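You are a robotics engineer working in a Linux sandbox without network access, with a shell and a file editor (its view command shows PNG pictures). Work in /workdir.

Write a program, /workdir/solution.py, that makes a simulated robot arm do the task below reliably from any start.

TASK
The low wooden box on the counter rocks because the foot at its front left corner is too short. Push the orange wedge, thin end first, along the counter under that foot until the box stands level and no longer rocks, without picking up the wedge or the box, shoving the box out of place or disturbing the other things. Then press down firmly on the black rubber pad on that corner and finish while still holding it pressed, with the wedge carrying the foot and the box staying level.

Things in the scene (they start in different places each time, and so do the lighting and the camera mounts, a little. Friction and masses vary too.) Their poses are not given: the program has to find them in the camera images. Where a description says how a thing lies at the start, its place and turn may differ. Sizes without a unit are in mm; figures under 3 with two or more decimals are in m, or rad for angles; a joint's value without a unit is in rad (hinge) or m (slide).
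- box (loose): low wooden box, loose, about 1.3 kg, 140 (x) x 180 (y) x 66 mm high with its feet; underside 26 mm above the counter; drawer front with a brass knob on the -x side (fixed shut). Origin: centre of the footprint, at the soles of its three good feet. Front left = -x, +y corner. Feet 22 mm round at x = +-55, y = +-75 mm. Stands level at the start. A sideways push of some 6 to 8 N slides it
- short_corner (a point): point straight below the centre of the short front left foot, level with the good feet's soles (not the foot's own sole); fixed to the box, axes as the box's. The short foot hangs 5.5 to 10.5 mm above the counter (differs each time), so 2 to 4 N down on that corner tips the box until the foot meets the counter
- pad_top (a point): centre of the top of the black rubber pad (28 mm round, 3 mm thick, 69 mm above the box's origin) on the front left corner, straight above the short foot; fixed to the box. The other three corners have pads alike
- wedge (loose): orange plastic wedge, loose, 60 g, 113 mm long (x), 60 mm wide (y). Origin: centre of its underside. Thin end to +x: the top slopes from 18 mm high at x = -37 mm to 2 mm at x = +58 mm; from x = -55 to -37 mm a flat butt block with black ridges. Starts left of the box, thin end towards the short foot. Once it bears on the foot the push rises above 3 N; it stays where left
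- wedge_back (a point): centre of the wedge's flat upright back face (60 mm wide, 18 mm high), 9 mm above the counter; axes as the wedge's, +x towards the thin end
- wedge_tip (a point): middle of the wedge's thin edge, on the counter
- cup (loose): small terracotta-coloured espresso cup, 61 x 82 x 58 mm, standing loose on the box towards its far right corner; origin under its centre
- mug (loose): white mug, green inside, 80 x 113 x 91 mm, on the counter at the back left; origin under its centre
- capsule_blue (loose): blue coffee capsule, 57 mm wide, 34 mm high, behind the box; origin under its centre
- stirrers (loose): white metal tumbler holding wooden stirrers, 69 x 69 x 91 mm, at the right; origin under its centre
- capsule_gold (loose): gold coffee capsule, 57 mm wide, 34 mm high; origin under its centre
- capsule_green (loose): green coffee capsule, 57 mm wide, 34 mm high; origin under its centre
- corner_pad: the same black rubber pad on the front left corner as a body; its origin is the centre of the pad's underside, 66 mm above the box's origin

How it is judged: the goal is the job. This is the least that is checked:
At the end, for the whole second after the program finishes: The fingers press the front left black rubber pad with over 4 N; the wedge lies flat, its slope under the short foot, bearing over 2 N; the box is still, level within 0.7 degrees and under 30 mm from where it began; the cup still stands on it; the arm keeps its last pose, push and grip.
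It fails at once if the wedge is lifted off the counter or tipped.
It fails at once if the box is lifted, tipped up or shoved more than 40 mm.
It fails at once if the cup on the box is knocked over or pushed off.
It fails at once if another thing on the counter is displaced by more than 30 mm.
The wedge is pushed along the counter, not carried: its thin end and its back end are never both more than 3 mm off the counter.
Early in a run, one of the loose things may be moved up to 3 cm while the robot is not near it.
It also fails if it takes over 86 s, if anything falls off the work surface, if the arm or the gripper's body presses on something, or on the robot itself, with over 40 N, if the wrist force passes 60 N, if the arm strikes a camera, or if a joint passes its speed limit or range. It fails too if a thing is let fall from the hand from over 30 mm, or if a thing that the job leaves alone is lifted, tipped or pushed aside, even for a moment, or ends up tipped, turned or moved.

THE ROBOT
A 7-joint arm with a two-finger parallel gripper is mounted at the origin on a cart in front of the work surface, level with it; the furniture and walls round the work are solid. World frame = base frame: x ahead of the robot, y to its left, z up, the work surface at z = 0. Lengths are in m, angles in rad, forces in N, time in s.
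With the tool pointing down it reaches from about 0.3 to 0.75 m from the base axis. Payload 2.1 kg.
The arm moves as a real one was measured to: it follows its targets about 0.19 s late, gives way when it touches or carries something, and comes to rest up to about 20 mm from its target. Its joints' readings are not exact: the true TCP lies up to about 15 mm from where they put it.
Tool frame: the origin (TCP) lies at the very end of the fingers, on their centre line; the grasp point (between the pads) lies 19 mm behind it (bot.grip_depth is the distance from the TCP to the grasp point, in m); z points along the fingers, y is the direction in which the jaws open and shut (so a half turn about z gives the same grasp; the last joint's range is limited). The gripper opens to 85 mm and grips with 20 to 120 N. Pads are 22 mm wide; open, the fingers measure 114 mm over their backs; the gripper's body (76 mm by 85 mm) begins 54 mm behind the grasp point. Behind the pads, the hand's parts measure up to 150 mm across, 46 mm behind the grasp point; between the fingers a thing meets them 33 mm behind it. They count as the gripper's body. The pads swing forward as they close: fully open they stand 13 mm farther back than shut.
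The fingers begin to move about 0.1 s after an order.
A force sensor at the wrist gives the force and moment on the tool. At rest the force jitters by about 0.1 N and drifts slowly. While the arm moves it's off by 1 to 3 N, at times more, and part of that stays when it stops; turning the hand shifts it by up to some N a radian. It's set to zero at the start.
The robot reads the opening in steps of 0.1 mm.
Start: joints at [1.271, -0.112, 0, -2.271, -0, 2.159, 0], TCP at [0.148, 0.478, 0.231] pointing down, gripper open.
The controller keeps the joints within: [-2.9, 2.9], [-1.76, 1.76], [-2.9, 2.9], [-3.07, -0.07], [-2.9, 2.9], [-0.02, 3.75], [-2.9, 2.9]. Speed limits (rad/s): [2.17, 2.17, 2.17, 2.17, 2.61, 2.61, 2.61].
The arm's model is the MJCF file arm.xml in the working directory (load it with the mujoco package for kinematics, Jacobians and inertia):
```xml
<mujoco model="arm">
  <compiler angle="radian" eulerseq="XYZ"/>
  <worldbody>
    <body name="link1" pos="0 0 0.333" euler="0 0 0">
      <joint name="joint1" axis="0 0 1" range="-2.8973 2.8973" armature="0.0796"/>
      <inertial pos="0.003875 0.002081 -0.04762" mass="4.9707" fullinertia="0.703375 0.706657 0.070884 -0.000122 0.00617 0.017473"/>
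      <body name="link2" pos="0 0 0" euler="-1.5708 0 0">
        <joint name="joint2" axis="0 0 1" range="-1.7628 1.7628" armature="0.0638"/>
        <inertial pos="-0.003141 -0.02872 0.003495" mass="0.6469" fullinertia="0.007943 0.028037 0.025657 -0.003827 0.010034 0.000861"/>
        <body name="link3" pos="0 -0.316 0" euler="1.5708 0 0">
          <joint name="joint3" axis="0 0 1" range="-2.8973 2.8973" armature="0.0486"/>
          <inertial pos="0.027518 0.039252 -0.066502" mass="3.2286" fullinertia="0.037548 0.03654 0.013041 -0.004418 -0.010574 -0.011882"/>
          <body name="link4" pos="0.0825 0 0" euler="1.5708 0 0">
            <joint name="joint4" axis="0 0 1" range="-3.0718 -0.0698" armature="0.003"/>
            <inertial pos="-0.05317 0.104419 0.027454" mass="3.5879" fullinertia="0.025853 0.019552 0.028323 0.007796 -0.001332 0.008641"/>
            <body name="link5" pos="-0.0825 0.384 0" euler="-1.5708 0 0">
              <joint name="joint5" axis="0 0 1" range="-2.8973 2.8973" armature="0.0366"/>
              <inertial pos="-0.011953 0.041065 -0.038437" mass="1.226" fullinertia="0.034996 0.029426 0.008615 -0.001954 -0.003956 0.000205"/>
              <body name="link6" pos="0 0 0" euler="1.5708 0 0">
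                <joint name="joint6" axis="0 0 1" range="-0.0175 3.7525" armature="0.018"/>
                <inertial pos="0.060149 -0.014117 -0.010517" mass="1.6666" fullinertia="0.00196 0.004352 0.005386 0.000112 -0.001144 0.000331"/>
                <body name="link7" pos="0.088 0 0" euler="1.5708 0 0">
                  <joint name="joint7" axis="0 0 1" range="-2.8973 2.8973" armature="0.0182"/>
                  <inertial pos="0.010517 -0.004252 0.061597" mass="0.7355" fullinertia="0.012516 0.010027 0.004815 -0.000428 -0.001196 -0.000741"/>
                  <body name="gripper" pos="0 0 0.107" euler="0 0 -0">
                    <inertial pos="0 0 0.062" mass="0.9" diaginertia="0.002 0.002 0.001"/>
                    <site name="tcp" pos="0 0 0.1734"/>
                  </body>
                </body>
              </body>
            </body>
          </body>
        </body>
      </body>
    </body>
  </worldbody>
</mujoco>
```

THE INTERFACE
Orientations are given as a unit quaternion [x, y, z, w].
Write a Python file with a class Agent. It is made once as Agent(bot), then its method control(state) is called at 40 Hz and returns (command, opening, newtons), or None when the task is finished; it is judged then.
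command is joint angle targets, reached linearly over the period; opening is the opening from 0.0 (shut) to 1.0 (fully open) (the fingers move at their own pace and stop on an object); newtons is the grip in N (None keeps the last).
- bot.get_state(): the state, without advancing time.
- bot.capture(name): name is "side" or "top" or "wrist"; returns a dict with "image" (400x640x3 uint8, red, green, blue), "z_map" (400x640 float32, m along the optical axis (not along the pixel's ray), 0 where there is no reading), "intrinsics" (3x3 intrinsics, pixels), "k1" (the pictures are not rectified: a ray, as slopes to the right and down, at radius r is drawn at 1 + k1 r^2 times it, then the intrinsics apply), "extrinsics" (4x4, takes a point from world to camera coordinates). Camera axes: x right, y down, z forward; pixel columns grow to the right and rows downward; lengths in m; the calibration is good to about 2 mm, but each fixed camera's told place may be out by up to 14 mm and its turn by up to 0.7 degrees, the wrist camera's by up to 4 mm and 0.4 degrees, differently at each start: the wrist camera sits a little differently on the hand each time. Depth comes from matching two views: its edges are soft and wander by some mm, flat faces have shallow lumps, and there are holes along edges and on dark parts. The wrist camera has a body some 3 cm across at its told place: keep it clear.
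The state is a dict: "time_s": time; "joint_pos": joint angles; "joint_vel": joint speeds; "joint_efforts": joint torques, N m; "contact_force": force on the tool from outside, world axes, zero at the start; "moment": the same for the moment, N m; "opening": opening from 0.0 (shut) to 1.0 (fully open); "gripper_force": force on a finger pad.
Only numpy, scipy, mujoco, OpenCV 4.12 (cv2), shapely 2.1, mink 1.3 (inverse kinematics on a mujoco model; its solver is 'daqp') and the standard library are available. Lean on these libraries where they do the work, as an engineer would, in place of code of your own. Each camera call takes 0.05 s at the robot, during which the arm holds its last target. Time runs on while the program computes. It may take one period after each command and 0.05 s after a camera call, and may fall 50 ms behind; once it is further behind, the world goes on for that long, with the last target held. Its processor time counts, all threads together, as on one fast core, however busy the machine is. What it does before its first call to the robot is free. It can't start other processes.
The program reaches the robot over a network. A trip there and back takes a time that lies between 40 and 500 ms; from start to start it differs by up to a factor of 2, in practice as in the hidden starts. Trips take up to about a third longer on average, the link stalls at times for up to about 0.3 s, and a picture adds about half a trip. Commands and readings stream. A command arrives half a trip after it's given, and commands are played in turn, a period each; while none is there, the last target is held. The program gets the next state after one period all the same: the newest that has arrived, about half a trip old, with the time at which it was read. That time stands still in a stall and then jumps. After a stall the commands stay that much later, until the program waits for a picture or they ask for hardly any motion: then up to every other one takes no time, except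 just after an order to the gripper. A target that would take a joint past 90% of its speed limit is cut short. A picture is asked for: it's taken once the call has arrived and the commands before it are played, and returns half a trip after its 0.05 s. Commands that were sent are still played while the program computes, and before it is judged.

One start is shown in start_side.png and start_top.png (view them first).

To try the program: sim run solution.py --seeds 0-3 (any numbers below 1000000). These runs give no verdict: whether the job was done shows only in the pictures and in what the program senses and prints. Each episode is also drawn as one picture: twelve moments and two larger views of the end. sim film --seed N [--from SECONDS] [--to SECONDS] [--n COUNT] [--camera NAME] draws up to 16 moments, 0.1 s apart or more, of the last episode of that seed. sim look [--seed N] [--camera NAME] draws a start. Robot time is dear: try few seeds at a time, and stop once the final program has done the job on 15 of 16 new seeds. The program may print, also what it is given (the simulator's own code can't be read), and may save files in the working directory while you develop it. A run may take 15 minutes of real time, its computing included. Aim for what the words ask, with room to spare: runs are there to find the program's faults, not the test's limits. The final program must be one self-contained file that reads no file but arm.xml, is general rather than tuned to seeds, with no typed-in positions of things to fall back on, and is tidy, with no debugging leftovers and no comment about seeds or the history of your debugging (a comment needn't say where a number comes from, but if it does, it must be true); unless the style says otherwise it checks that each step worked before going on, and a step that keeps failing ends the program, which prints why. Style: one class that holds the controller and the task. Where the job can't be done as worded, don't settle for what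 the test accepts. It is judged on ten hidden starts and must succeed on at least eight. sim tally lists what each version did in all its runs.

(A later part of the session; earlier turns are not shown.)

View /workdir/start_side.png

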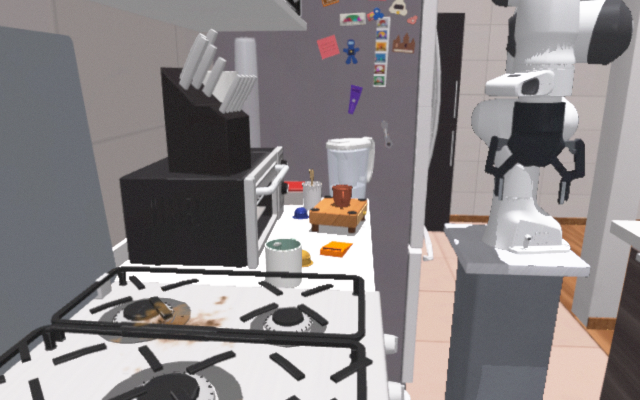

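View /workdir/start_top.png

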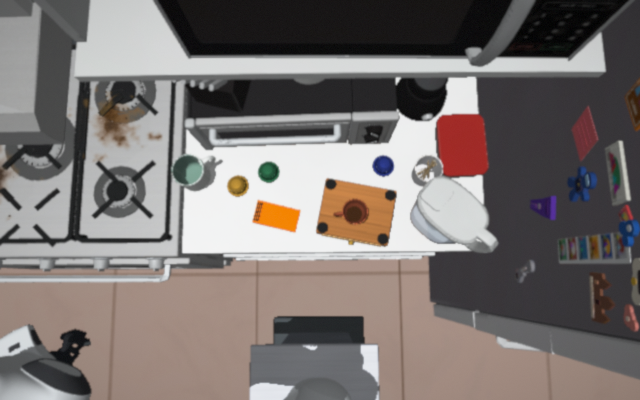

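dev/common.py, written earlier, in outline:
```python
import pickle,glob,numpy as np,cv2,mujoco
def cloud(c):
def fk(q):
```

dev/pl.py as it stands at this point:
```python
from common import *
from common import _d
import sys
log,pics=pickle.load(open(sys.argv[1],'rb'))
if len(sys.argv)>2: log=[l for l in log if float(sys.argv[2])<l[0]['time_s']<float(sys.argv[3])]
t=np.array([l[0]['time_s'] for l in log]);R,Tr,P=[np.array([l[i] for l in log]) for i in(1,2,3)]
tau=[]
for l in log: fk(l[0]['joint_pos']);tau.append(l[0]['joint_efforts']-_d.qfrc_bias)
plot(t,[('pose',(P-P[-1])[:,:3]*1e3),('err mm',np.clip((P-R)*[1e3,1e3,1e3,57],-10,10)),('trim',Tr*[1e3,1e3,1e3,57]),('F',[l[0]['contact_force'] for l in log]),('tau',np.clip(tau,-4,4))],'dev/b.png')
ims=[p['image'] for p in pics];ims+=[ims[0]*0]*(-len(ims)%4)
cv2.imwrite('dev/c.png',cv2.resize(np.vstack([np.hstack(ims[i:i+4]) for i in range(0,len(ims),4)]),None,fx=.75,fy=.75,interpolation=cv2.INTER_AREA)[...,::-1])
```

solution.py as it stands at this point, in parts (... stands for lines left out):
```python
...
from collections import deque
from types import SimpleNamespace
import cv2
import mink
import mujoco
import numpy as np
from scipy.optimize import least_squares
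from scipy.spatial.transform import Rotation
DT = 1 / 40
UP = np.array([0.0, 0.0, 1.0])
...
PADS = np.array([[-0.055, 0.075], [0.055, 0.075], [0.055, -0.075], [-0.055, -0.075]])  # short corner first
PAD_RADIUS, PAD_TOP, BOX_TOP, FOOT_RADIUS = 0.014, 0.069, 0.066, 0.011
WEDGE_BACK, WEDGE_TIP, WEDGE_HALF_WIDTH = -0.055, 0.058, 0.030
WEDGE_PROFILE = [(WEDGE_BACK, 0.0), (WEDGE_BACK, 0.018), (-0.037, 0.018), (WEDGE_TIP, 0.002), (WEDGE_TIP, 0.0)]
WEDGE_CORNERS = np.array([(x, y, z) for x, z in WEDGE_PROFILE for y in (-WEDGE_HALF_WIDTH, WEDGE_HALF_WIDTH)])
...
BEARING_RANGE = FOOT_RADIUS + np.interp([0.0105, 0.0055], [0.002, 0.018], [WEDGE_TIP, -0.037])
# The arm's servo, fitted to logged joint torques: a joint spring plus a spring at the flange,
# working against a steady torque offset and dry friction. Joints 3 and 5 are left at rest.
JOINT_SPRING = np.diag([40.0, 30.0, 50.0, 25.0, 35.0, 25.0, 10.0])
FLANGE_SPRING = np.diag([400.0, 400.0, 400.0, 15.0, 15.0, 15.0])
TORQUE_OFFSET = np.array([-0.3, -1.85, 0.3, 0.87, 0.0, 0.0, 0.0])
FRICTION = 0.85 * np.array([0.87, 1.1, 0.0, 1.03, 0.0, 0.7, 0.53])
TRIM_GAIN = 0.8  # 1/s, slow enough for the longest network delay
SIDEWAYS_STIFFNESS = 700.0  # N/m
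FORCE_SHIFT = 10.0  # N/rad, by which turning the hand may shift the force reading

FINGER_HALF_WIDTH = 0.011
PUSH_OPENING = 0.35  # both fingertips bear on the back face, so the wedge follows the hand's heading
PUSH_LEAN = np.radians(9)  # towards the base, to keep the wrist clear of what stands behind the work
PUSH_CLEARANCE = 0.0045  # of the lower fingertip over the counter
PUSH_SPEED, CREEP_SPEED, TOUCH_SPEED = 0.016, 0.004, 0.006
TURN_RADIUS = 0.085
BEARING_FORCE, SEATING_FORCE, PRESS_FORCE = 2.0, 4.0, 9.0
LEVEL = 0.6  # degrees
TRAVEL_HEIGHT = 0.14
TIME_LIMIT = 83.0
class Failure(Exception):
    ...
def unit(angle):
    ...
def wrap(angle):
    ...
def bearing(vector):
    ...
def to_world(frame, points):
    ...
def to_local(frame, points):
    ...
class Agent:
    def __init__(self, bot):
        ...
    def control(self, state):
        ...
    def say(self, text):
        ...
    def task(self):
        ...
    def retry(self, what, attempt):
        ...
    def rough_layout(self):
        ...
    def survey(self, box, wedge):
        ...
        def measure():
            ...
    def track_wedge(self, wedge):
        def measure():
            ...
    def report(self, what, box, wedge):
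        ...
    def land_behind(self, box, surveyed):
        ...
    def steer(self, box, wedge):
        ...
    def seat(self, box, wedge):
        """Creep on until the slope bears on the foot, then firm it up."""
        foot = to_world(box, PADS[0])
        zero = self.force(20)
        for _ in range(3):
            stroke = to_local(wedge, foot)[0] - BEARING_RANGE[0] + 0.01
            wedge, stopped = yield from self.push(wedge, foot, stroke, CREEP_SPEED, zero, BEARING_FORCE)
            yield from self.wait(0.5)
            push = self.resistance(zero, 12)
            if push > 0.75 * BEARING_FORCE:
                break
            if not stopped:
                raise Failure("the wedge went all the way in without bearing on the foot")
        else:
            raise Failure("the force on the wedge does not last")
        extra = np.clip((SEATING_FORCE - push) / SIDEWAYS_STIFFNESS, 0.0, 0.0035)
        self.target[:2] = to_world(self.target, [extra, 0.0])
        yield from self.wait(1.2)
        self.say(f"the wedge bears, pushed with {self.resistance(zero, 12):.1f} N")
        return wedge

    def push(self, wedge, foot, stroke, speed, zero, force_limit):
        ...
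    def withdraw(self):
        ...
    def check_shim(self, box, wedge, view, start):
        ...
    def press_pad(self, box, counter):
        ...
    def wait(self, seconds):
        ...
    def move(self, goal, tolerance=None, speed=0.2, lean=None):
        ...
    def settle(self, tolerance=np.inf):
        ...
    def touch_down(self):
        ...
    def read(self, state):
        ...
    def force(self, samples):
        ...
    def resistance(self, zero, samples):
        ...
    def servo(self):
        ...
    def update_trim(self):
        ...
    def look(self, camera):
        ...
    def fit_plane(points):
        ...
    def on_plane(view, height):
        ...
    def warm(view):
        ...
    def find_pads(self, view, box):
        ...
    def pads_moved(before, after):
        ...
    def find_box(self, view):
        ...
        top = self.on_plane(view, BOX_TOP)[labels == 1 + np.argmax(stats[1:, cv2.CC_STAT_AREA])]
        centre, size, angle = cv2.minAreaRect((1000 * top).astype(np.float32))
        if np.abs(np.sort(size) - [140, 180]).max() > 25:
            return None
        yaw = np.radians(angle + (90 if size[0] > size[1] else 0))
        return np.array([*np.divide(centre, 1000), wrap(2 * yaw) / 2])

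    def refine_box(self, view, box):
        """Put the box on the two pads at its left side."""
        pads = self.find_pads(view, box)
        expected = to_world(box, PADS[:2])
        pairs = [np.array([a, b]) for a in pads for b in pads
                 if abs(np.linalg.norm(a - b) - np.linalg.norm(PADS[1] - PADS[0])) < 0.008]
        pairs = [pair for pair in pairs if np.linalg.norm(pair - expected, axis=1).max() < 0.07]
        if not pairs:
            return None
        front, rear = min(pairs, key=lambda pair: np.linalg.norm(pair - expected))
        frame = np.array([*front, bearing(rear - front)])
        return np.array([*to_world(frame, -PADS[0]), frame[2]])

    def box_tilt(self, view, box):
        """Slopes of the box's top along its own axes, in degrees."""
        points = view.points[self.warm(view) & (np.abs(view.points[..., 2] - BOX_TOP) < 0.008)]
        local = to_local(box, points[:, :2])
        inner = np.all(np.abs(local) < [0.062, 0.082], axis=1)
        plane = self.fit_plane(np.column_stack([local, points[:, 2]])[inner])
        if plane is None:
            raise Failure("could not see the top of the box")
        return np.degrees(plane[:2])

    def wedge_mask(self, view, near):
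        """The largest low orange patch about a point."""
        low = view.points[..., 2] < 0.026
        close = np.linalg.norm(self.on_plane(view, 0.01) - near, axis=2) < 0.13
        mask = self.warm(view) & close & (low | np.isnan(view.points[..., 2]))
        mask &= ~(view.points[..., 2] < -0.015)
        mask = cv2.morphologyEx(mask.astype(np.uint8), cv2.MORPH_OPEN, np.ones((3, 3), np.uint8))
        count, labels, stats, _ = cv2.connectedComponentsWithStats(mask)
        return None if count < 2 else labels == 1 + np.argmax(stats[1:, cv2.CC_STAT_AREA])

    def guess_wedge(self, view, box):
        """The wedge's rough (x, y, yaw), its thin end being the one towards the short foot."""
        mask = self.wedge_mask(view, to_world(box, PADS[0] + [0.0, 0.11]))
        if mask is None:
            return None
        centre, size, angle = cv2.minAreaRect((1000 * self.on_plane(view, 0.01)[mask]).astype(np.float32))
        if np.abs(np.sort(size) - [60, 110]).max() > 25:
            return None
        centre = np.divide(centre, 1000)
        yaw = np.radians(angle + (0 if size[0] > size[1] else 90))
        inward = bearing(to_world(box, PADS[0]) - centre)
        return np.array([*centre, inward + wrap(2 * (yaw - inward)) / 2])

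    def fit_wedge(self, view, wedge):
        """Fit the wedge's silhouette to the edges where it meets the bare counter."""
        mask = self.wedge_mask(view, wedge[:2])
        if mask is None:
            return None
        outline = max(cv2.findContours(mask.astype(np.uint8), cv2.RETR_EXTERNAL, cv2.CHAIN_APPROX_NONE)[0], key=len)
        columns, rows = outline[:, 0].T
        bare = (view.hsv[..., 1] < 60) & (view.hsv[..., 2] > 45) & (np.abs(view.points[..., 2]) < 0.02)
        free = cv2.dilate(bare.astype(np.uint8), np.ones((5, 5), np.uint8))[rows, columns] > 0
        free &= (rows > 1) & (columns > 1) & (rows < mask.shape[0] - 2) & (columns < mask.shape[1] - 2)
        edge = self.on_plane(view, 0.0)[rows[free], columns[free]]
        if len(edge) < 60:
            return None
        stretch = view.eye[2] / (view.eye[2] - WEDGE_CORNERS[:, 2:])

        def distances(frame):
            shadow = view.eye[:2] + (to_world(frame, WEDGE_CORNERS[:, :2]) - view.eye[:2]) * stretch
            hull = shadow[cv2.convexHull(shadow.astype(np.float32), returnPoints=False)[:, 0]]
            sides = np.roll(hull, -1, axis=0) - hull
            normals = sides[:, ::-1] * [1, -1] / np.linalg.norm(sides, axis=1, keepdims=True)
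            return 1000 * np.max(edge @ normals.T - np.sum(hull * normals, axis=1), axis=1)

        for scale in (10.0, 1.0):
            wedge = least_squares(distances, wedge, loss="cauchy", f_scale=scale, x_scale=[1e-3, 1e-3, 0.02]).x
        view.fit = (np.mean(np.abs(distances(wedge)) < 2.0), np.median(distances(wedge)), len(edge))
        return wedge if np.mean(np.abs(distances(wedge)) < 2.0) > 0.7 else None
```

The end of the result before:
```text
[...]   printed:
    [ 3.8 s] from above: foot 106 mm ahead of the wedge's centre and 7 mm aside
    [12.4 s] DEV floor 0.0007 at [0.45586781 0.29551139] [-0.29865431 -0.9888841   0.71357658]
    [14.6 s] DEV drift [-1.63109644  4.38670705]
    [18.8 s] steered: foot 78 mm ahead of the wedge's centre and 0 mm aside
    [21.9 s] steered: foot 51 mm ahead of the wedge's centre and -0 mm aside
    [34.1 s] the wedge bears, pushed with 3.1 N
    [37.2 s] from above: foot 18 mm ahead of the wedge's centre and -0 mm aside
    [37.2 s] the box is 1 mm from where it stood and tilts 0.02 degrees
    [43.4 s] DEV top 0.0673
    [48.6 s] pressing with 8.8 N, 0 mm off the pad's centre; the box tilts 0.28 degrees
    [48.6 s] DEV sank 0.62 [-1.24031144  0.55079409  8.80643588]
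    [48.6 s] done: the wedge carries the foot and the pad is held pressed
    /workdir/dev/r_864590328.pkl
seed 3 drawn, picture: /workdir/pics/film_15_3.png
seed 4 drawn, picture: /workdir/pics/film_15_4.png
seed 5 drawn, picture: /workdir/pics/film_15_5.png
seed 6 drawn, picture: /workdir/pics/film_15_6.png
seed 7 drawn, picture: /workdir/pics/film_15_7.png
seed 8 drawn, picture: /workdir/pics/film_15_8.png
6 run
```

```bash
cd /workdir; sim tally; python - <<'E'
import sys;sys.path.insert(0,'dev')
from common import *
ims=[]
for f in "671275143 659684468 663623440 778727443 781538427 773612116 791697575 854610047 864590328".split():
    log,pics=pickle.load(open(f'dev/r_{f}.pkl','rb'));a,b=[p['image'][125:275,160:450] for p in pics if p['name']=='top']
    ims.append(cv2.resize(cv2.addWeighted(a,.5,b,.5,0),None,fx=2,fy=2))
cv2.imwrite('dev/a.png',np.vstack([np.hstack(ims[i:i+3]) for i in(0,3,6)])[...,::-1])
E
python dev/pl.py dev/r_864590328.pkl 8 50
```

View /workdir/dev/a.png

View /workdir/dev/c.png

View /workdir/dev/b.png

```text
version 1, dev/probe.py: 4 runs, on seeds 0-3; peak wrist force 0 N, highest fall 0 mm, largest shift of a thing to be left alone 0 mm
version 2, dev/probe2.py: 1 runs, on seeds 0; peak wrist force 1 N, highest fall 0 mm, largest shift of a thing to be left alone 0 mm
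version 3, dev/logged.py: 1 runs, on seeds 0; peak wrist force 10 N, highest fall 0 mm, largest shift of a thing to be left alone 0 mm
version 4, dev/logged.py: 3 runs, on seeds 0-2; peak wrist force 10 N, highest fall 0 mm, largest shift of a thing to be left alone 0 mm
version 5, dev/logged.py: 6 runs, on seeds 3-8; peak wrist force 9 N, highest fall 0 mm, largest shift of a thing to be left alone 0 mm
The program as it stands hasn't run.
```

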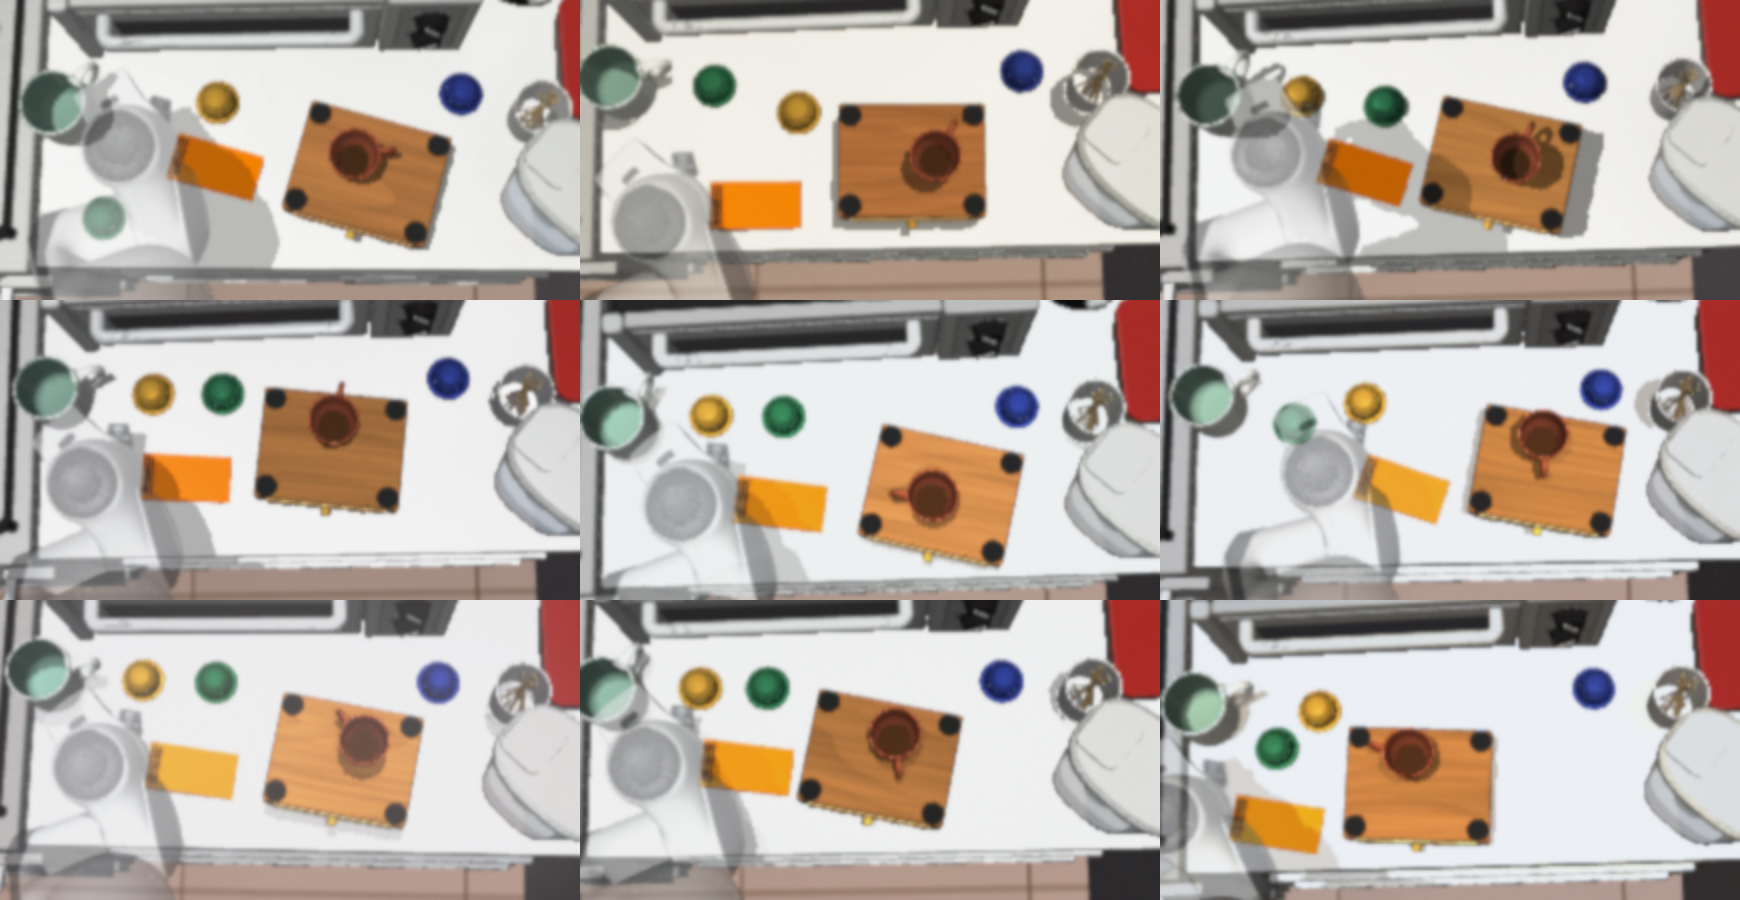

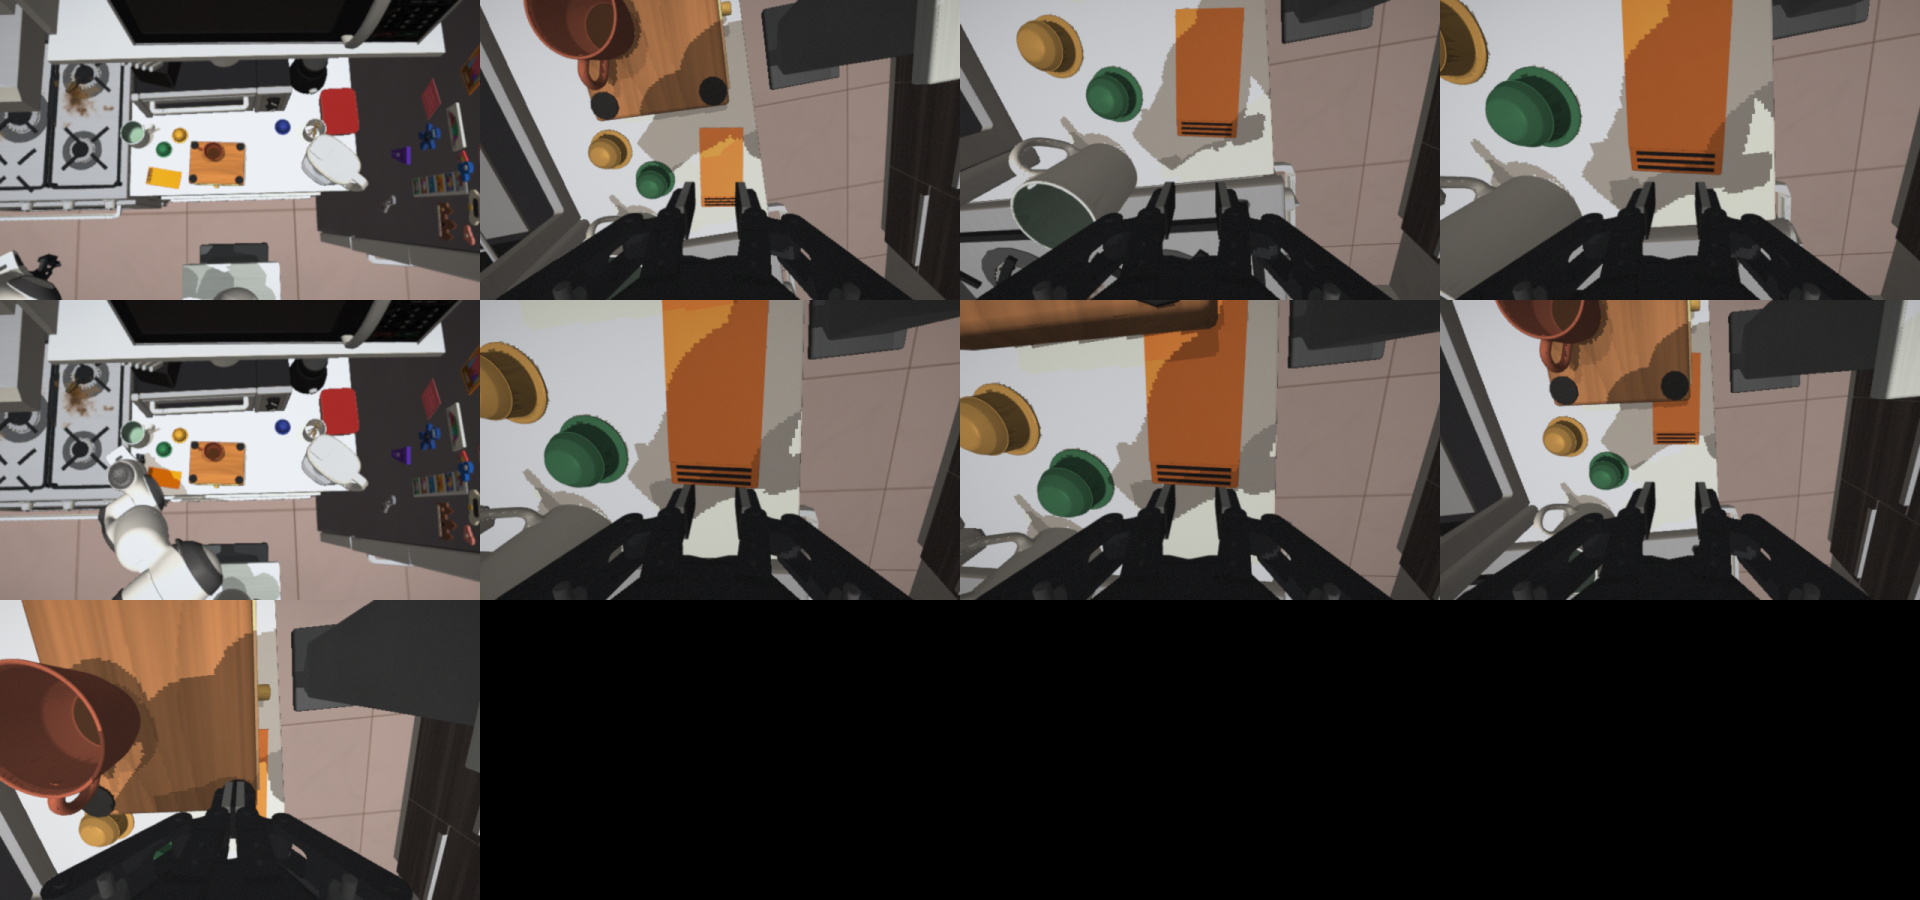

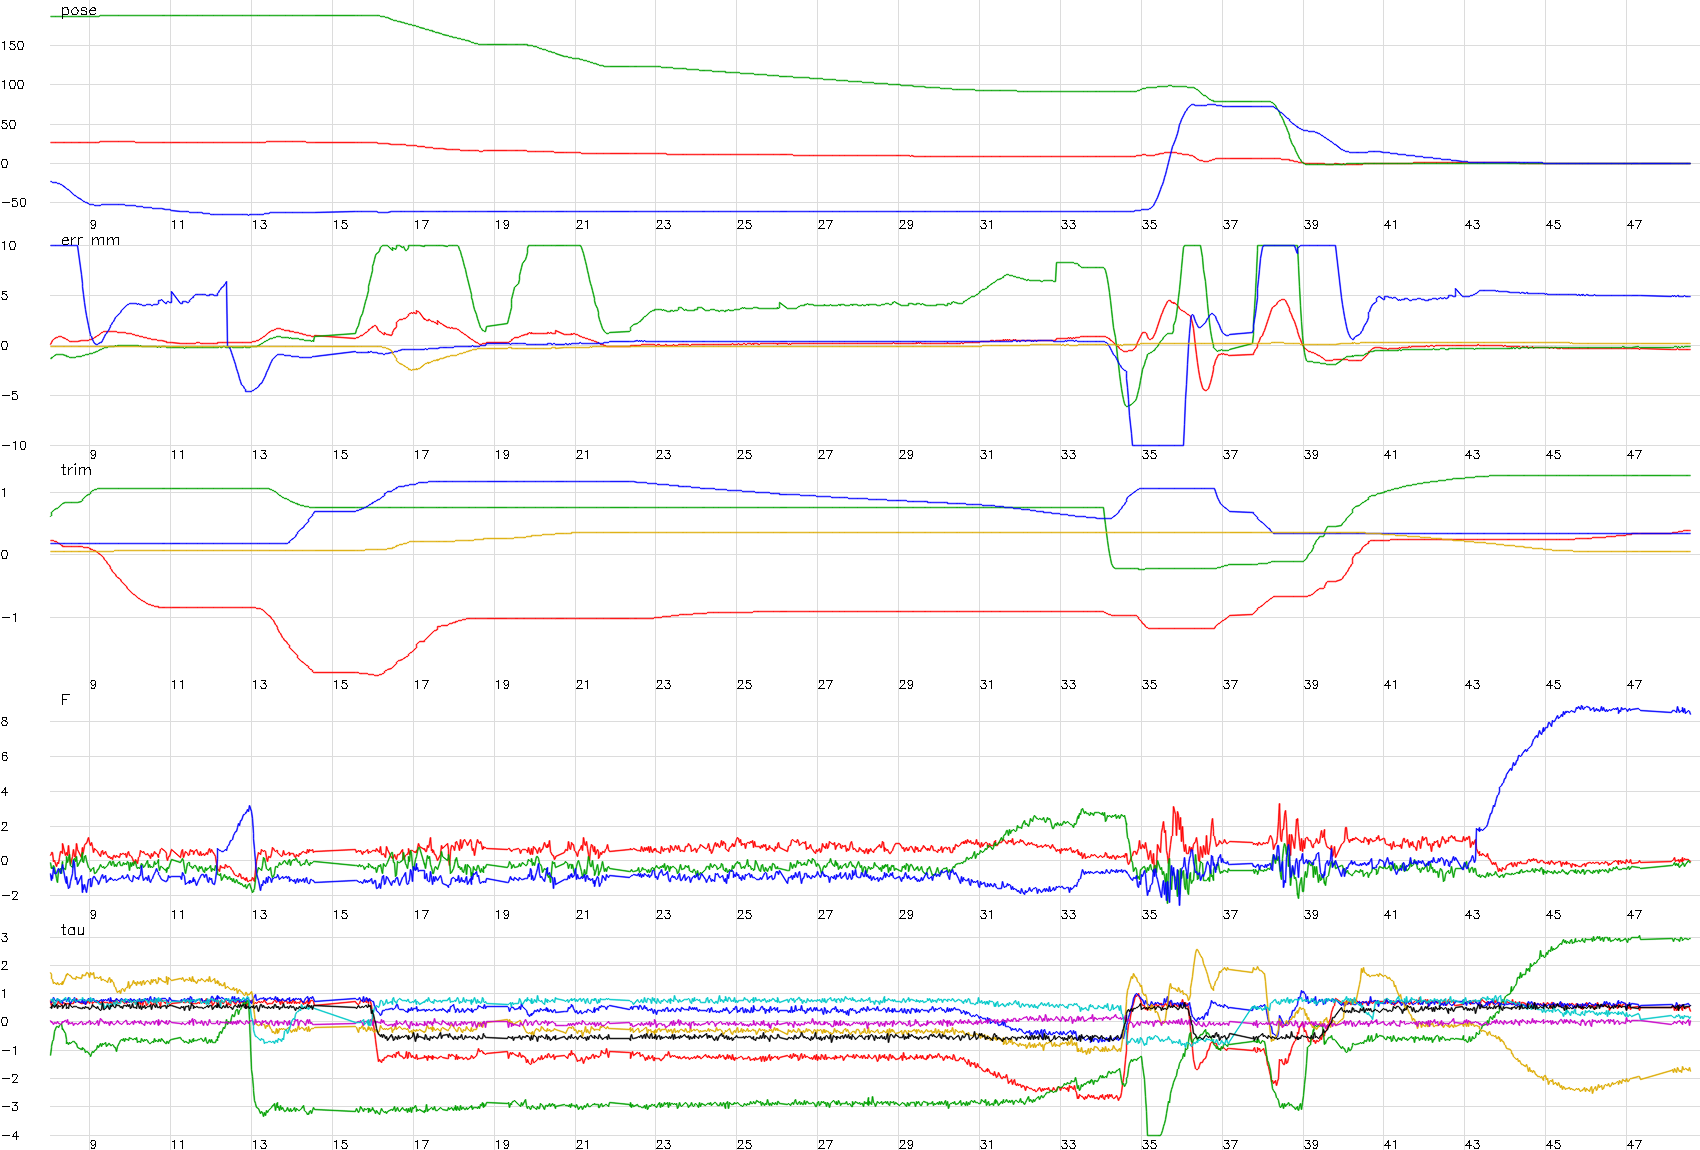

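```bash
cd /workdir; python - <<'E'
s=open('solution.py').read()
def rep(a,b):
    global s
    assert s.count(a)==1,a
    s=s.replace(a,b)
s=''.join(l for l in s.splitlines(True) if '"DEV' not in l and 'view.fit =' not in l)
rep("BEARING_RANGE[0] + 0.01\n","BEARING_RANGE[0] + 0.016\n")
rep("SIDEWAYS_STIFFNESS = 700.0","SIDEWAYS_STIFFNESS = 550.0")
a=s.index("    def refine_box");b=s.index("    def box_tilt")
s=s[:a]+'''    def refine_box(self, view, box):
        """Put the box on its short corner's pad, turned by the pad behind that one if it shows."""
        pads = self.find_pads(view, box)
        misses = np.linalg.norm(pads - to_world(box, PADS[0]), axis=1)
        if not np.any(misses < 0.055):
            return None
        frame = np.array([*pads[np.argmin(misses)], box[2]])
        misses = np.linalg.norm(pads - to_world(frame, PADS[1] - PADS[0]), axis=1)
        if misses.min() < 0.02:
            frame[2] = bearing(pads[np.argmin(misses)] - frame[:2])
        return np.array([*to_world(frame, -PADS[0]), frame[2]])

'''+s[b:]
rep('''    def wedge_mask(self, view, near):
        """The largest low orange patch about a point."""''','''    def wedge_mask(self, view, near, thinnest):
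        """The largest low orange patch about a point, without its parts thinner than so many pixels."""''')
rep("cv2.MORPH_OPEN, np.ones((3, 3), np.uint8))","cv2.MORPH_OPEN, np.ones((thinnest, thinnest), np.uint8))")
rep("PADS[0] + [0.0, 0.11]))","PADS[0] + [0.0, 0.11]), 7)")
rep("self.wedge_mask(view, wedge[:2])","self.wedge_mask(view, wedge[:2], 3)")
rep("< 2.0) > 0.7","< 2.0) > 0.55")
rep("np.abs(np.sort(size) - [60, 110]).max() > 25","np.abs(np.sort(size) - [60, 105]).max() > 30")
rep("""        mask = self.warm(view) & close & (low | np.isnan(view.points[..., 2]))
        mask &= ~(view.points[..., 2] < -0.015)
""","""        mask = self.warm(view) & close & low
""")
rep("        low = view.points[..., 2] < 0.026\n","        low = ~((view.points[..., 2] > 0.026) | (view.points[..., 2] < -0.015))  # holes in the depth count as low\n")
open('solution.py','w').write(s)
E
cat > dev/t3.py <<'E'
from common import *
import sys; sys.path.insert(0,'/workdir')
from solution import *
class Bot:
    def get_state(s): return s.st
    def capture(s,n): return s.c
b=Bot();pc=lambda x:np.percentile(x,[2,50,98]).astype(int)
for f in sorted(glob.glob('dev/r_*.pkl')):
    log,pics=pickle.load(open(f,'rb'));b.st=log[0][0];b.c=pics[0];a=Agent(b);box,w,p0=a.rough_layout()
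    for p in pics[:2]:
        b.c=p;a.read(p['state']);v=a.look(p['name'])
        if p['name']=='wrist':
            nb,nw=a.refine_box(v,box),a.fit_wedge(v,w);print('   d',(to_world(nb,PADS[0])-to_world(box,PADS[0])),nw-w);box,w=nb,nw
        L=to_local(w,v.points[...,:2]);W=np.all(np.abs(L-[.01,0])<[.035,.022],2)&(v.points[...,2]<.025)
        C=(np.linalg.norm(L,axis=2)<.1)&(np.abs(L[...,1])>.036)&(np.abs(v.points[...,2])<.002)
        B=np.all(np.abs(to_local(box,v.points[...,:2]))<[.035,.08],2)&(np.abs(v.points[...,2]-.066)<.003)
        print(f[6:10],p['name'][:3],'wedge',*[pc(v.hsv[W,i]) for i in range(3)],'wood',*[pc(v.hsv[B,i]) for i in range(3)],'counter',*[pc(v.hsv[C,i]) for i in(1,2)])
E
python dev/t3.py
cat > dev/fault.py <<'E'

_A=Agent
class Agent(_A):
    first_seat=True; first_check=True
    def pads_moved(s,a,b):
        if MODE==1 and s.first_check:
            s.first_check=False; return _A.pads_moved(a+[.01,.02],b)
        return _A.pads_moved(a,b)
    def seat(s,box,wedge):
        if MODE==2 and s.first_seat:
            s.first_seat=False
            wedge,_=yield from s.push(wedge,to_world(box,PADS[0]),0.008,CREEP_SPEED,s.force(20),2.0)
            return wedge
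        return (yield from super().seat(box,wedge))
E
(cat solution.py; echo MODE=1; cat dev/fault.py) > dev/f1.py; (cat solution.py; echo MODE=2; cat dev/fault.py) > dev/f2.py; sim run dev/f1.py --seeds 9; sim run dev/f2.py --seeds 1
```

```text
3742 top wedge [16 16 16] [248 252 255] [241 242 243] wood [13 14 14] [158 160 161] [133 173 185] counter [ 2  2 16] [229 243 244]
   d [-0.0019 -0.008 ] [-0.0065 -0.007   0.0259]
3742 wri wedge [12 12 12] [178 181 183] [192 195 198] wood [12 13 14] [120 126 134] [ 65  69 130] counter [3 4 7] [ 96 183 185]
6596 top wedge [16 16 16] [246 248 251] [244 244 244] wood [13 13 14] [168 171 173] [ 94 173 181] counter [ 8 10 12] [239 241 242]
   d [ 0.0165 -0.0264] [ 0.0143 -0.0236  0.0071]
6596 wri wedge [10 11 11] [158 171 181] [121 213 215] wood [12 12 12] [133 141 145] [129 137 147] counter [20 23 29] [122 212 213]
6636 top wedge [15 15 15] [255 255 255] [239 239 239] wood [14 15 15] [164 166 168] [ 93 179 189] counter [ 1  1 17] [191 243 243]
   d [-0.0089 -0.0114] [-0.0096 -0.0096 -0.006 ]
6636 wri wedge [11 12 12] [186 188 190] [187 189 191] wood [13 14 15] [126 131 137] [65 69 73] counter [ 8  9 12] [168 191 193]
6712 top wedge [16 16 16] [248 252 255] [241 242 243] wood [13 14 14] [158 160 161] [133 173 185] counter [ 2  2 16] [229 243 244]
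   d [-0.0023 -0.008 ] [-0.0063 -0.0069  0.0131]
6712 wri wedge [12 12 12] [178 180 183] [140 196 199] wood [13 13 14] [120 126 134] [ 67  71 131] counter [3 4 8] [ 96 184 186]
7736 top wedge [19 20 20] [206 208 211] [238 239 239] wood [14 14 14] [168 169 171] [146 204 215] counter [3 5 6] [231 242 243]
   d [ 0.0011 -0.0123] [-0.0015 -0.0106  0.0133]
7736 wri wedge [11 11 17] [162 180 181] [162 164 216] wood [13 14 14] [135 141 144] [ 86 160 178] counter [ 2  3 18] [137 203 220]
7787 top wedge [15 15 15] [221 224 227] [246 246 247] wood [14 14 15] [156 158 160] [147 163 171] counter [ 0  1 34] [190 241 242]
   d [0.0045 0.0012] [ 0.0023  0.0026 -0.043 ]
7787 wri wedge [11 12 13] [170 180 184] [113 115 238] wood [14 14 15] [120 133 135] [ 64 147 158] counter [ 6  7 12] [109 110 225]
7815 top wedge [19 19 19] [221 225 232] [238 239 239] wood [14 14 15] [157 160 162] [156 219 228] counter [3 4 5] [237 241 241]
   d [ 0.0127 -0.0158] [ 0.0103 -0.0127  0.0108]
7815 wri wedge [10 11 15] [151 157 169] [125 127 189] wood [13 13 14] [130 135 138] [ 86 159 172] counter [ 1  3 10] [128 193 195]
7916 top wedge [19 19 20] [172 174 176] [239 239 240] wood [13 14 15] [121 137 139] [156 223 229] counter [1 1 2] [234 239 239]
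   d [ 0.0024 -0.0047] [ 0.0027 -0.0026 -0.0084]
7916 wri wedge [12 16 17] [169 172 188] [134 169 170] wood [14 14 15] [131 134 136] [122 141 154] counter [3 4 6] [128 171 173]
8546 top wedge [19 19 19] [221 224 231] [240 240 240] wood [14 14 14] [162 163 165] [127 176 190] counter [ 0  1 31] [211 240 240]
   d [ 0.0023 -0.0096] [ 0.0013 -0.007  -0.008 ]
8546 wri wedge [12 12 14] [177 181 186] [ 89 108 195] wood [13 13 14] [133 137 140] [ 76 127 137] counter [ 4  6 12] [ 85 133 198]
8645 top wedge [21 21 21] [216 219 225] [237 237 237] wood [14 14 14] [170 171 173] [167 203 214] counter [ 7  8 63] [171 243 244]
   d [ 0.0043 -0.0005] [0.0044 0.0003 0.0136]
8645 wri wedge [11 15 18] [166 174 186] [171 207 208] wood [12 13 13] [137 144 147] [ 81 156 172] counter [ 5 27 30] [127 162 213]
seed 9: ran (66.61 s, 0.33 s of it while the program computed)
  peaks (forces smoothed over 0.04 s; joint_speed as a share of its limit): {'wrist_N': 9.01, 'joint_speed': 0.29}
  printed:
    [ 4.5 s] from above: foot 126 mm ahead of the wedge's centre and -2 mm aside
    [14.6 s] the box has been moved; measuring it again
    [19.4 s] from above: foot 126 mm ahead of the wedge's centre and 1 mm aside
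    [35.4 s] steered: foot 87 mm ahead of the wedge's centre and -1 mm aside
    [39.1 s] steered: foot 50 mm ahead of the wedge's centre and -0 mm aside
    [49.9 s] the wedge bears, pushed with 3.5 N
    [53.1 s] from above: foot 23 mm ahead of the wedge's centre and -1 mm aside
    [53.1 s] the box is 0 mm from where it stood and tilts 0.02 degrees
    [64.9 s] pressing with 8.7 N, 0 mm off the pad's centre; the box tilts 0.24 degrees
    [64.9 s] done: the wedge carries the foot and the pad is held pressed
seed 9 drawn, picture: /workdir/pics/film_16_9.png
1 run
seed 1: ran (74.98 s, 0.36 s of it while the program computed)
  peaks (forces smoothed over 0.04 s; joint_speed as a share of its limit): {'wrist_N': 9.88, 'joint_speed': 0.29}
  printed:
    [ 3.9 s] from above: foot 122 mm ahead of the wedge's centre and -7 mm aside
    [17.9 s] steered: foot 88 mm ahead of the wedge's centre and -2 mm aside
    [21.2 s] steered: foot 53 mm ahead of the wedge's centre and -1 mm aside
    [27.9 s] from above: foot 43 mm ahead of the wedge's centre and -1 mm aside
    [27.9 s] the box is 1 mm from where it stood and tilts 0.03 degrees
    [39.2 s] pressing with 9.3 N, 1 mm off the pad's centre; the box tilts 0.82 degrees
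    [39.2 s] the box still rocks; pushing the wedge further
    [59.1 s] the wedge bears, pushed with 3.6 N
    [62.4 s] from above: foot 34 mm ahead of the wedge's centre and -2 mm aside
    [62.4 s] the box is 1 mm from where it stood and tilts 0.06 degrees
    [73.4 s] pressing with 9.0 N, 0 mm off the pad's centre; the box tilts 0.19 degrees
    [73.4 s] done: the wedge carries the foot and the pad is held pressed
seed 1 drawn, picture: /workdir/pics/film_17_1.png
1 run
```

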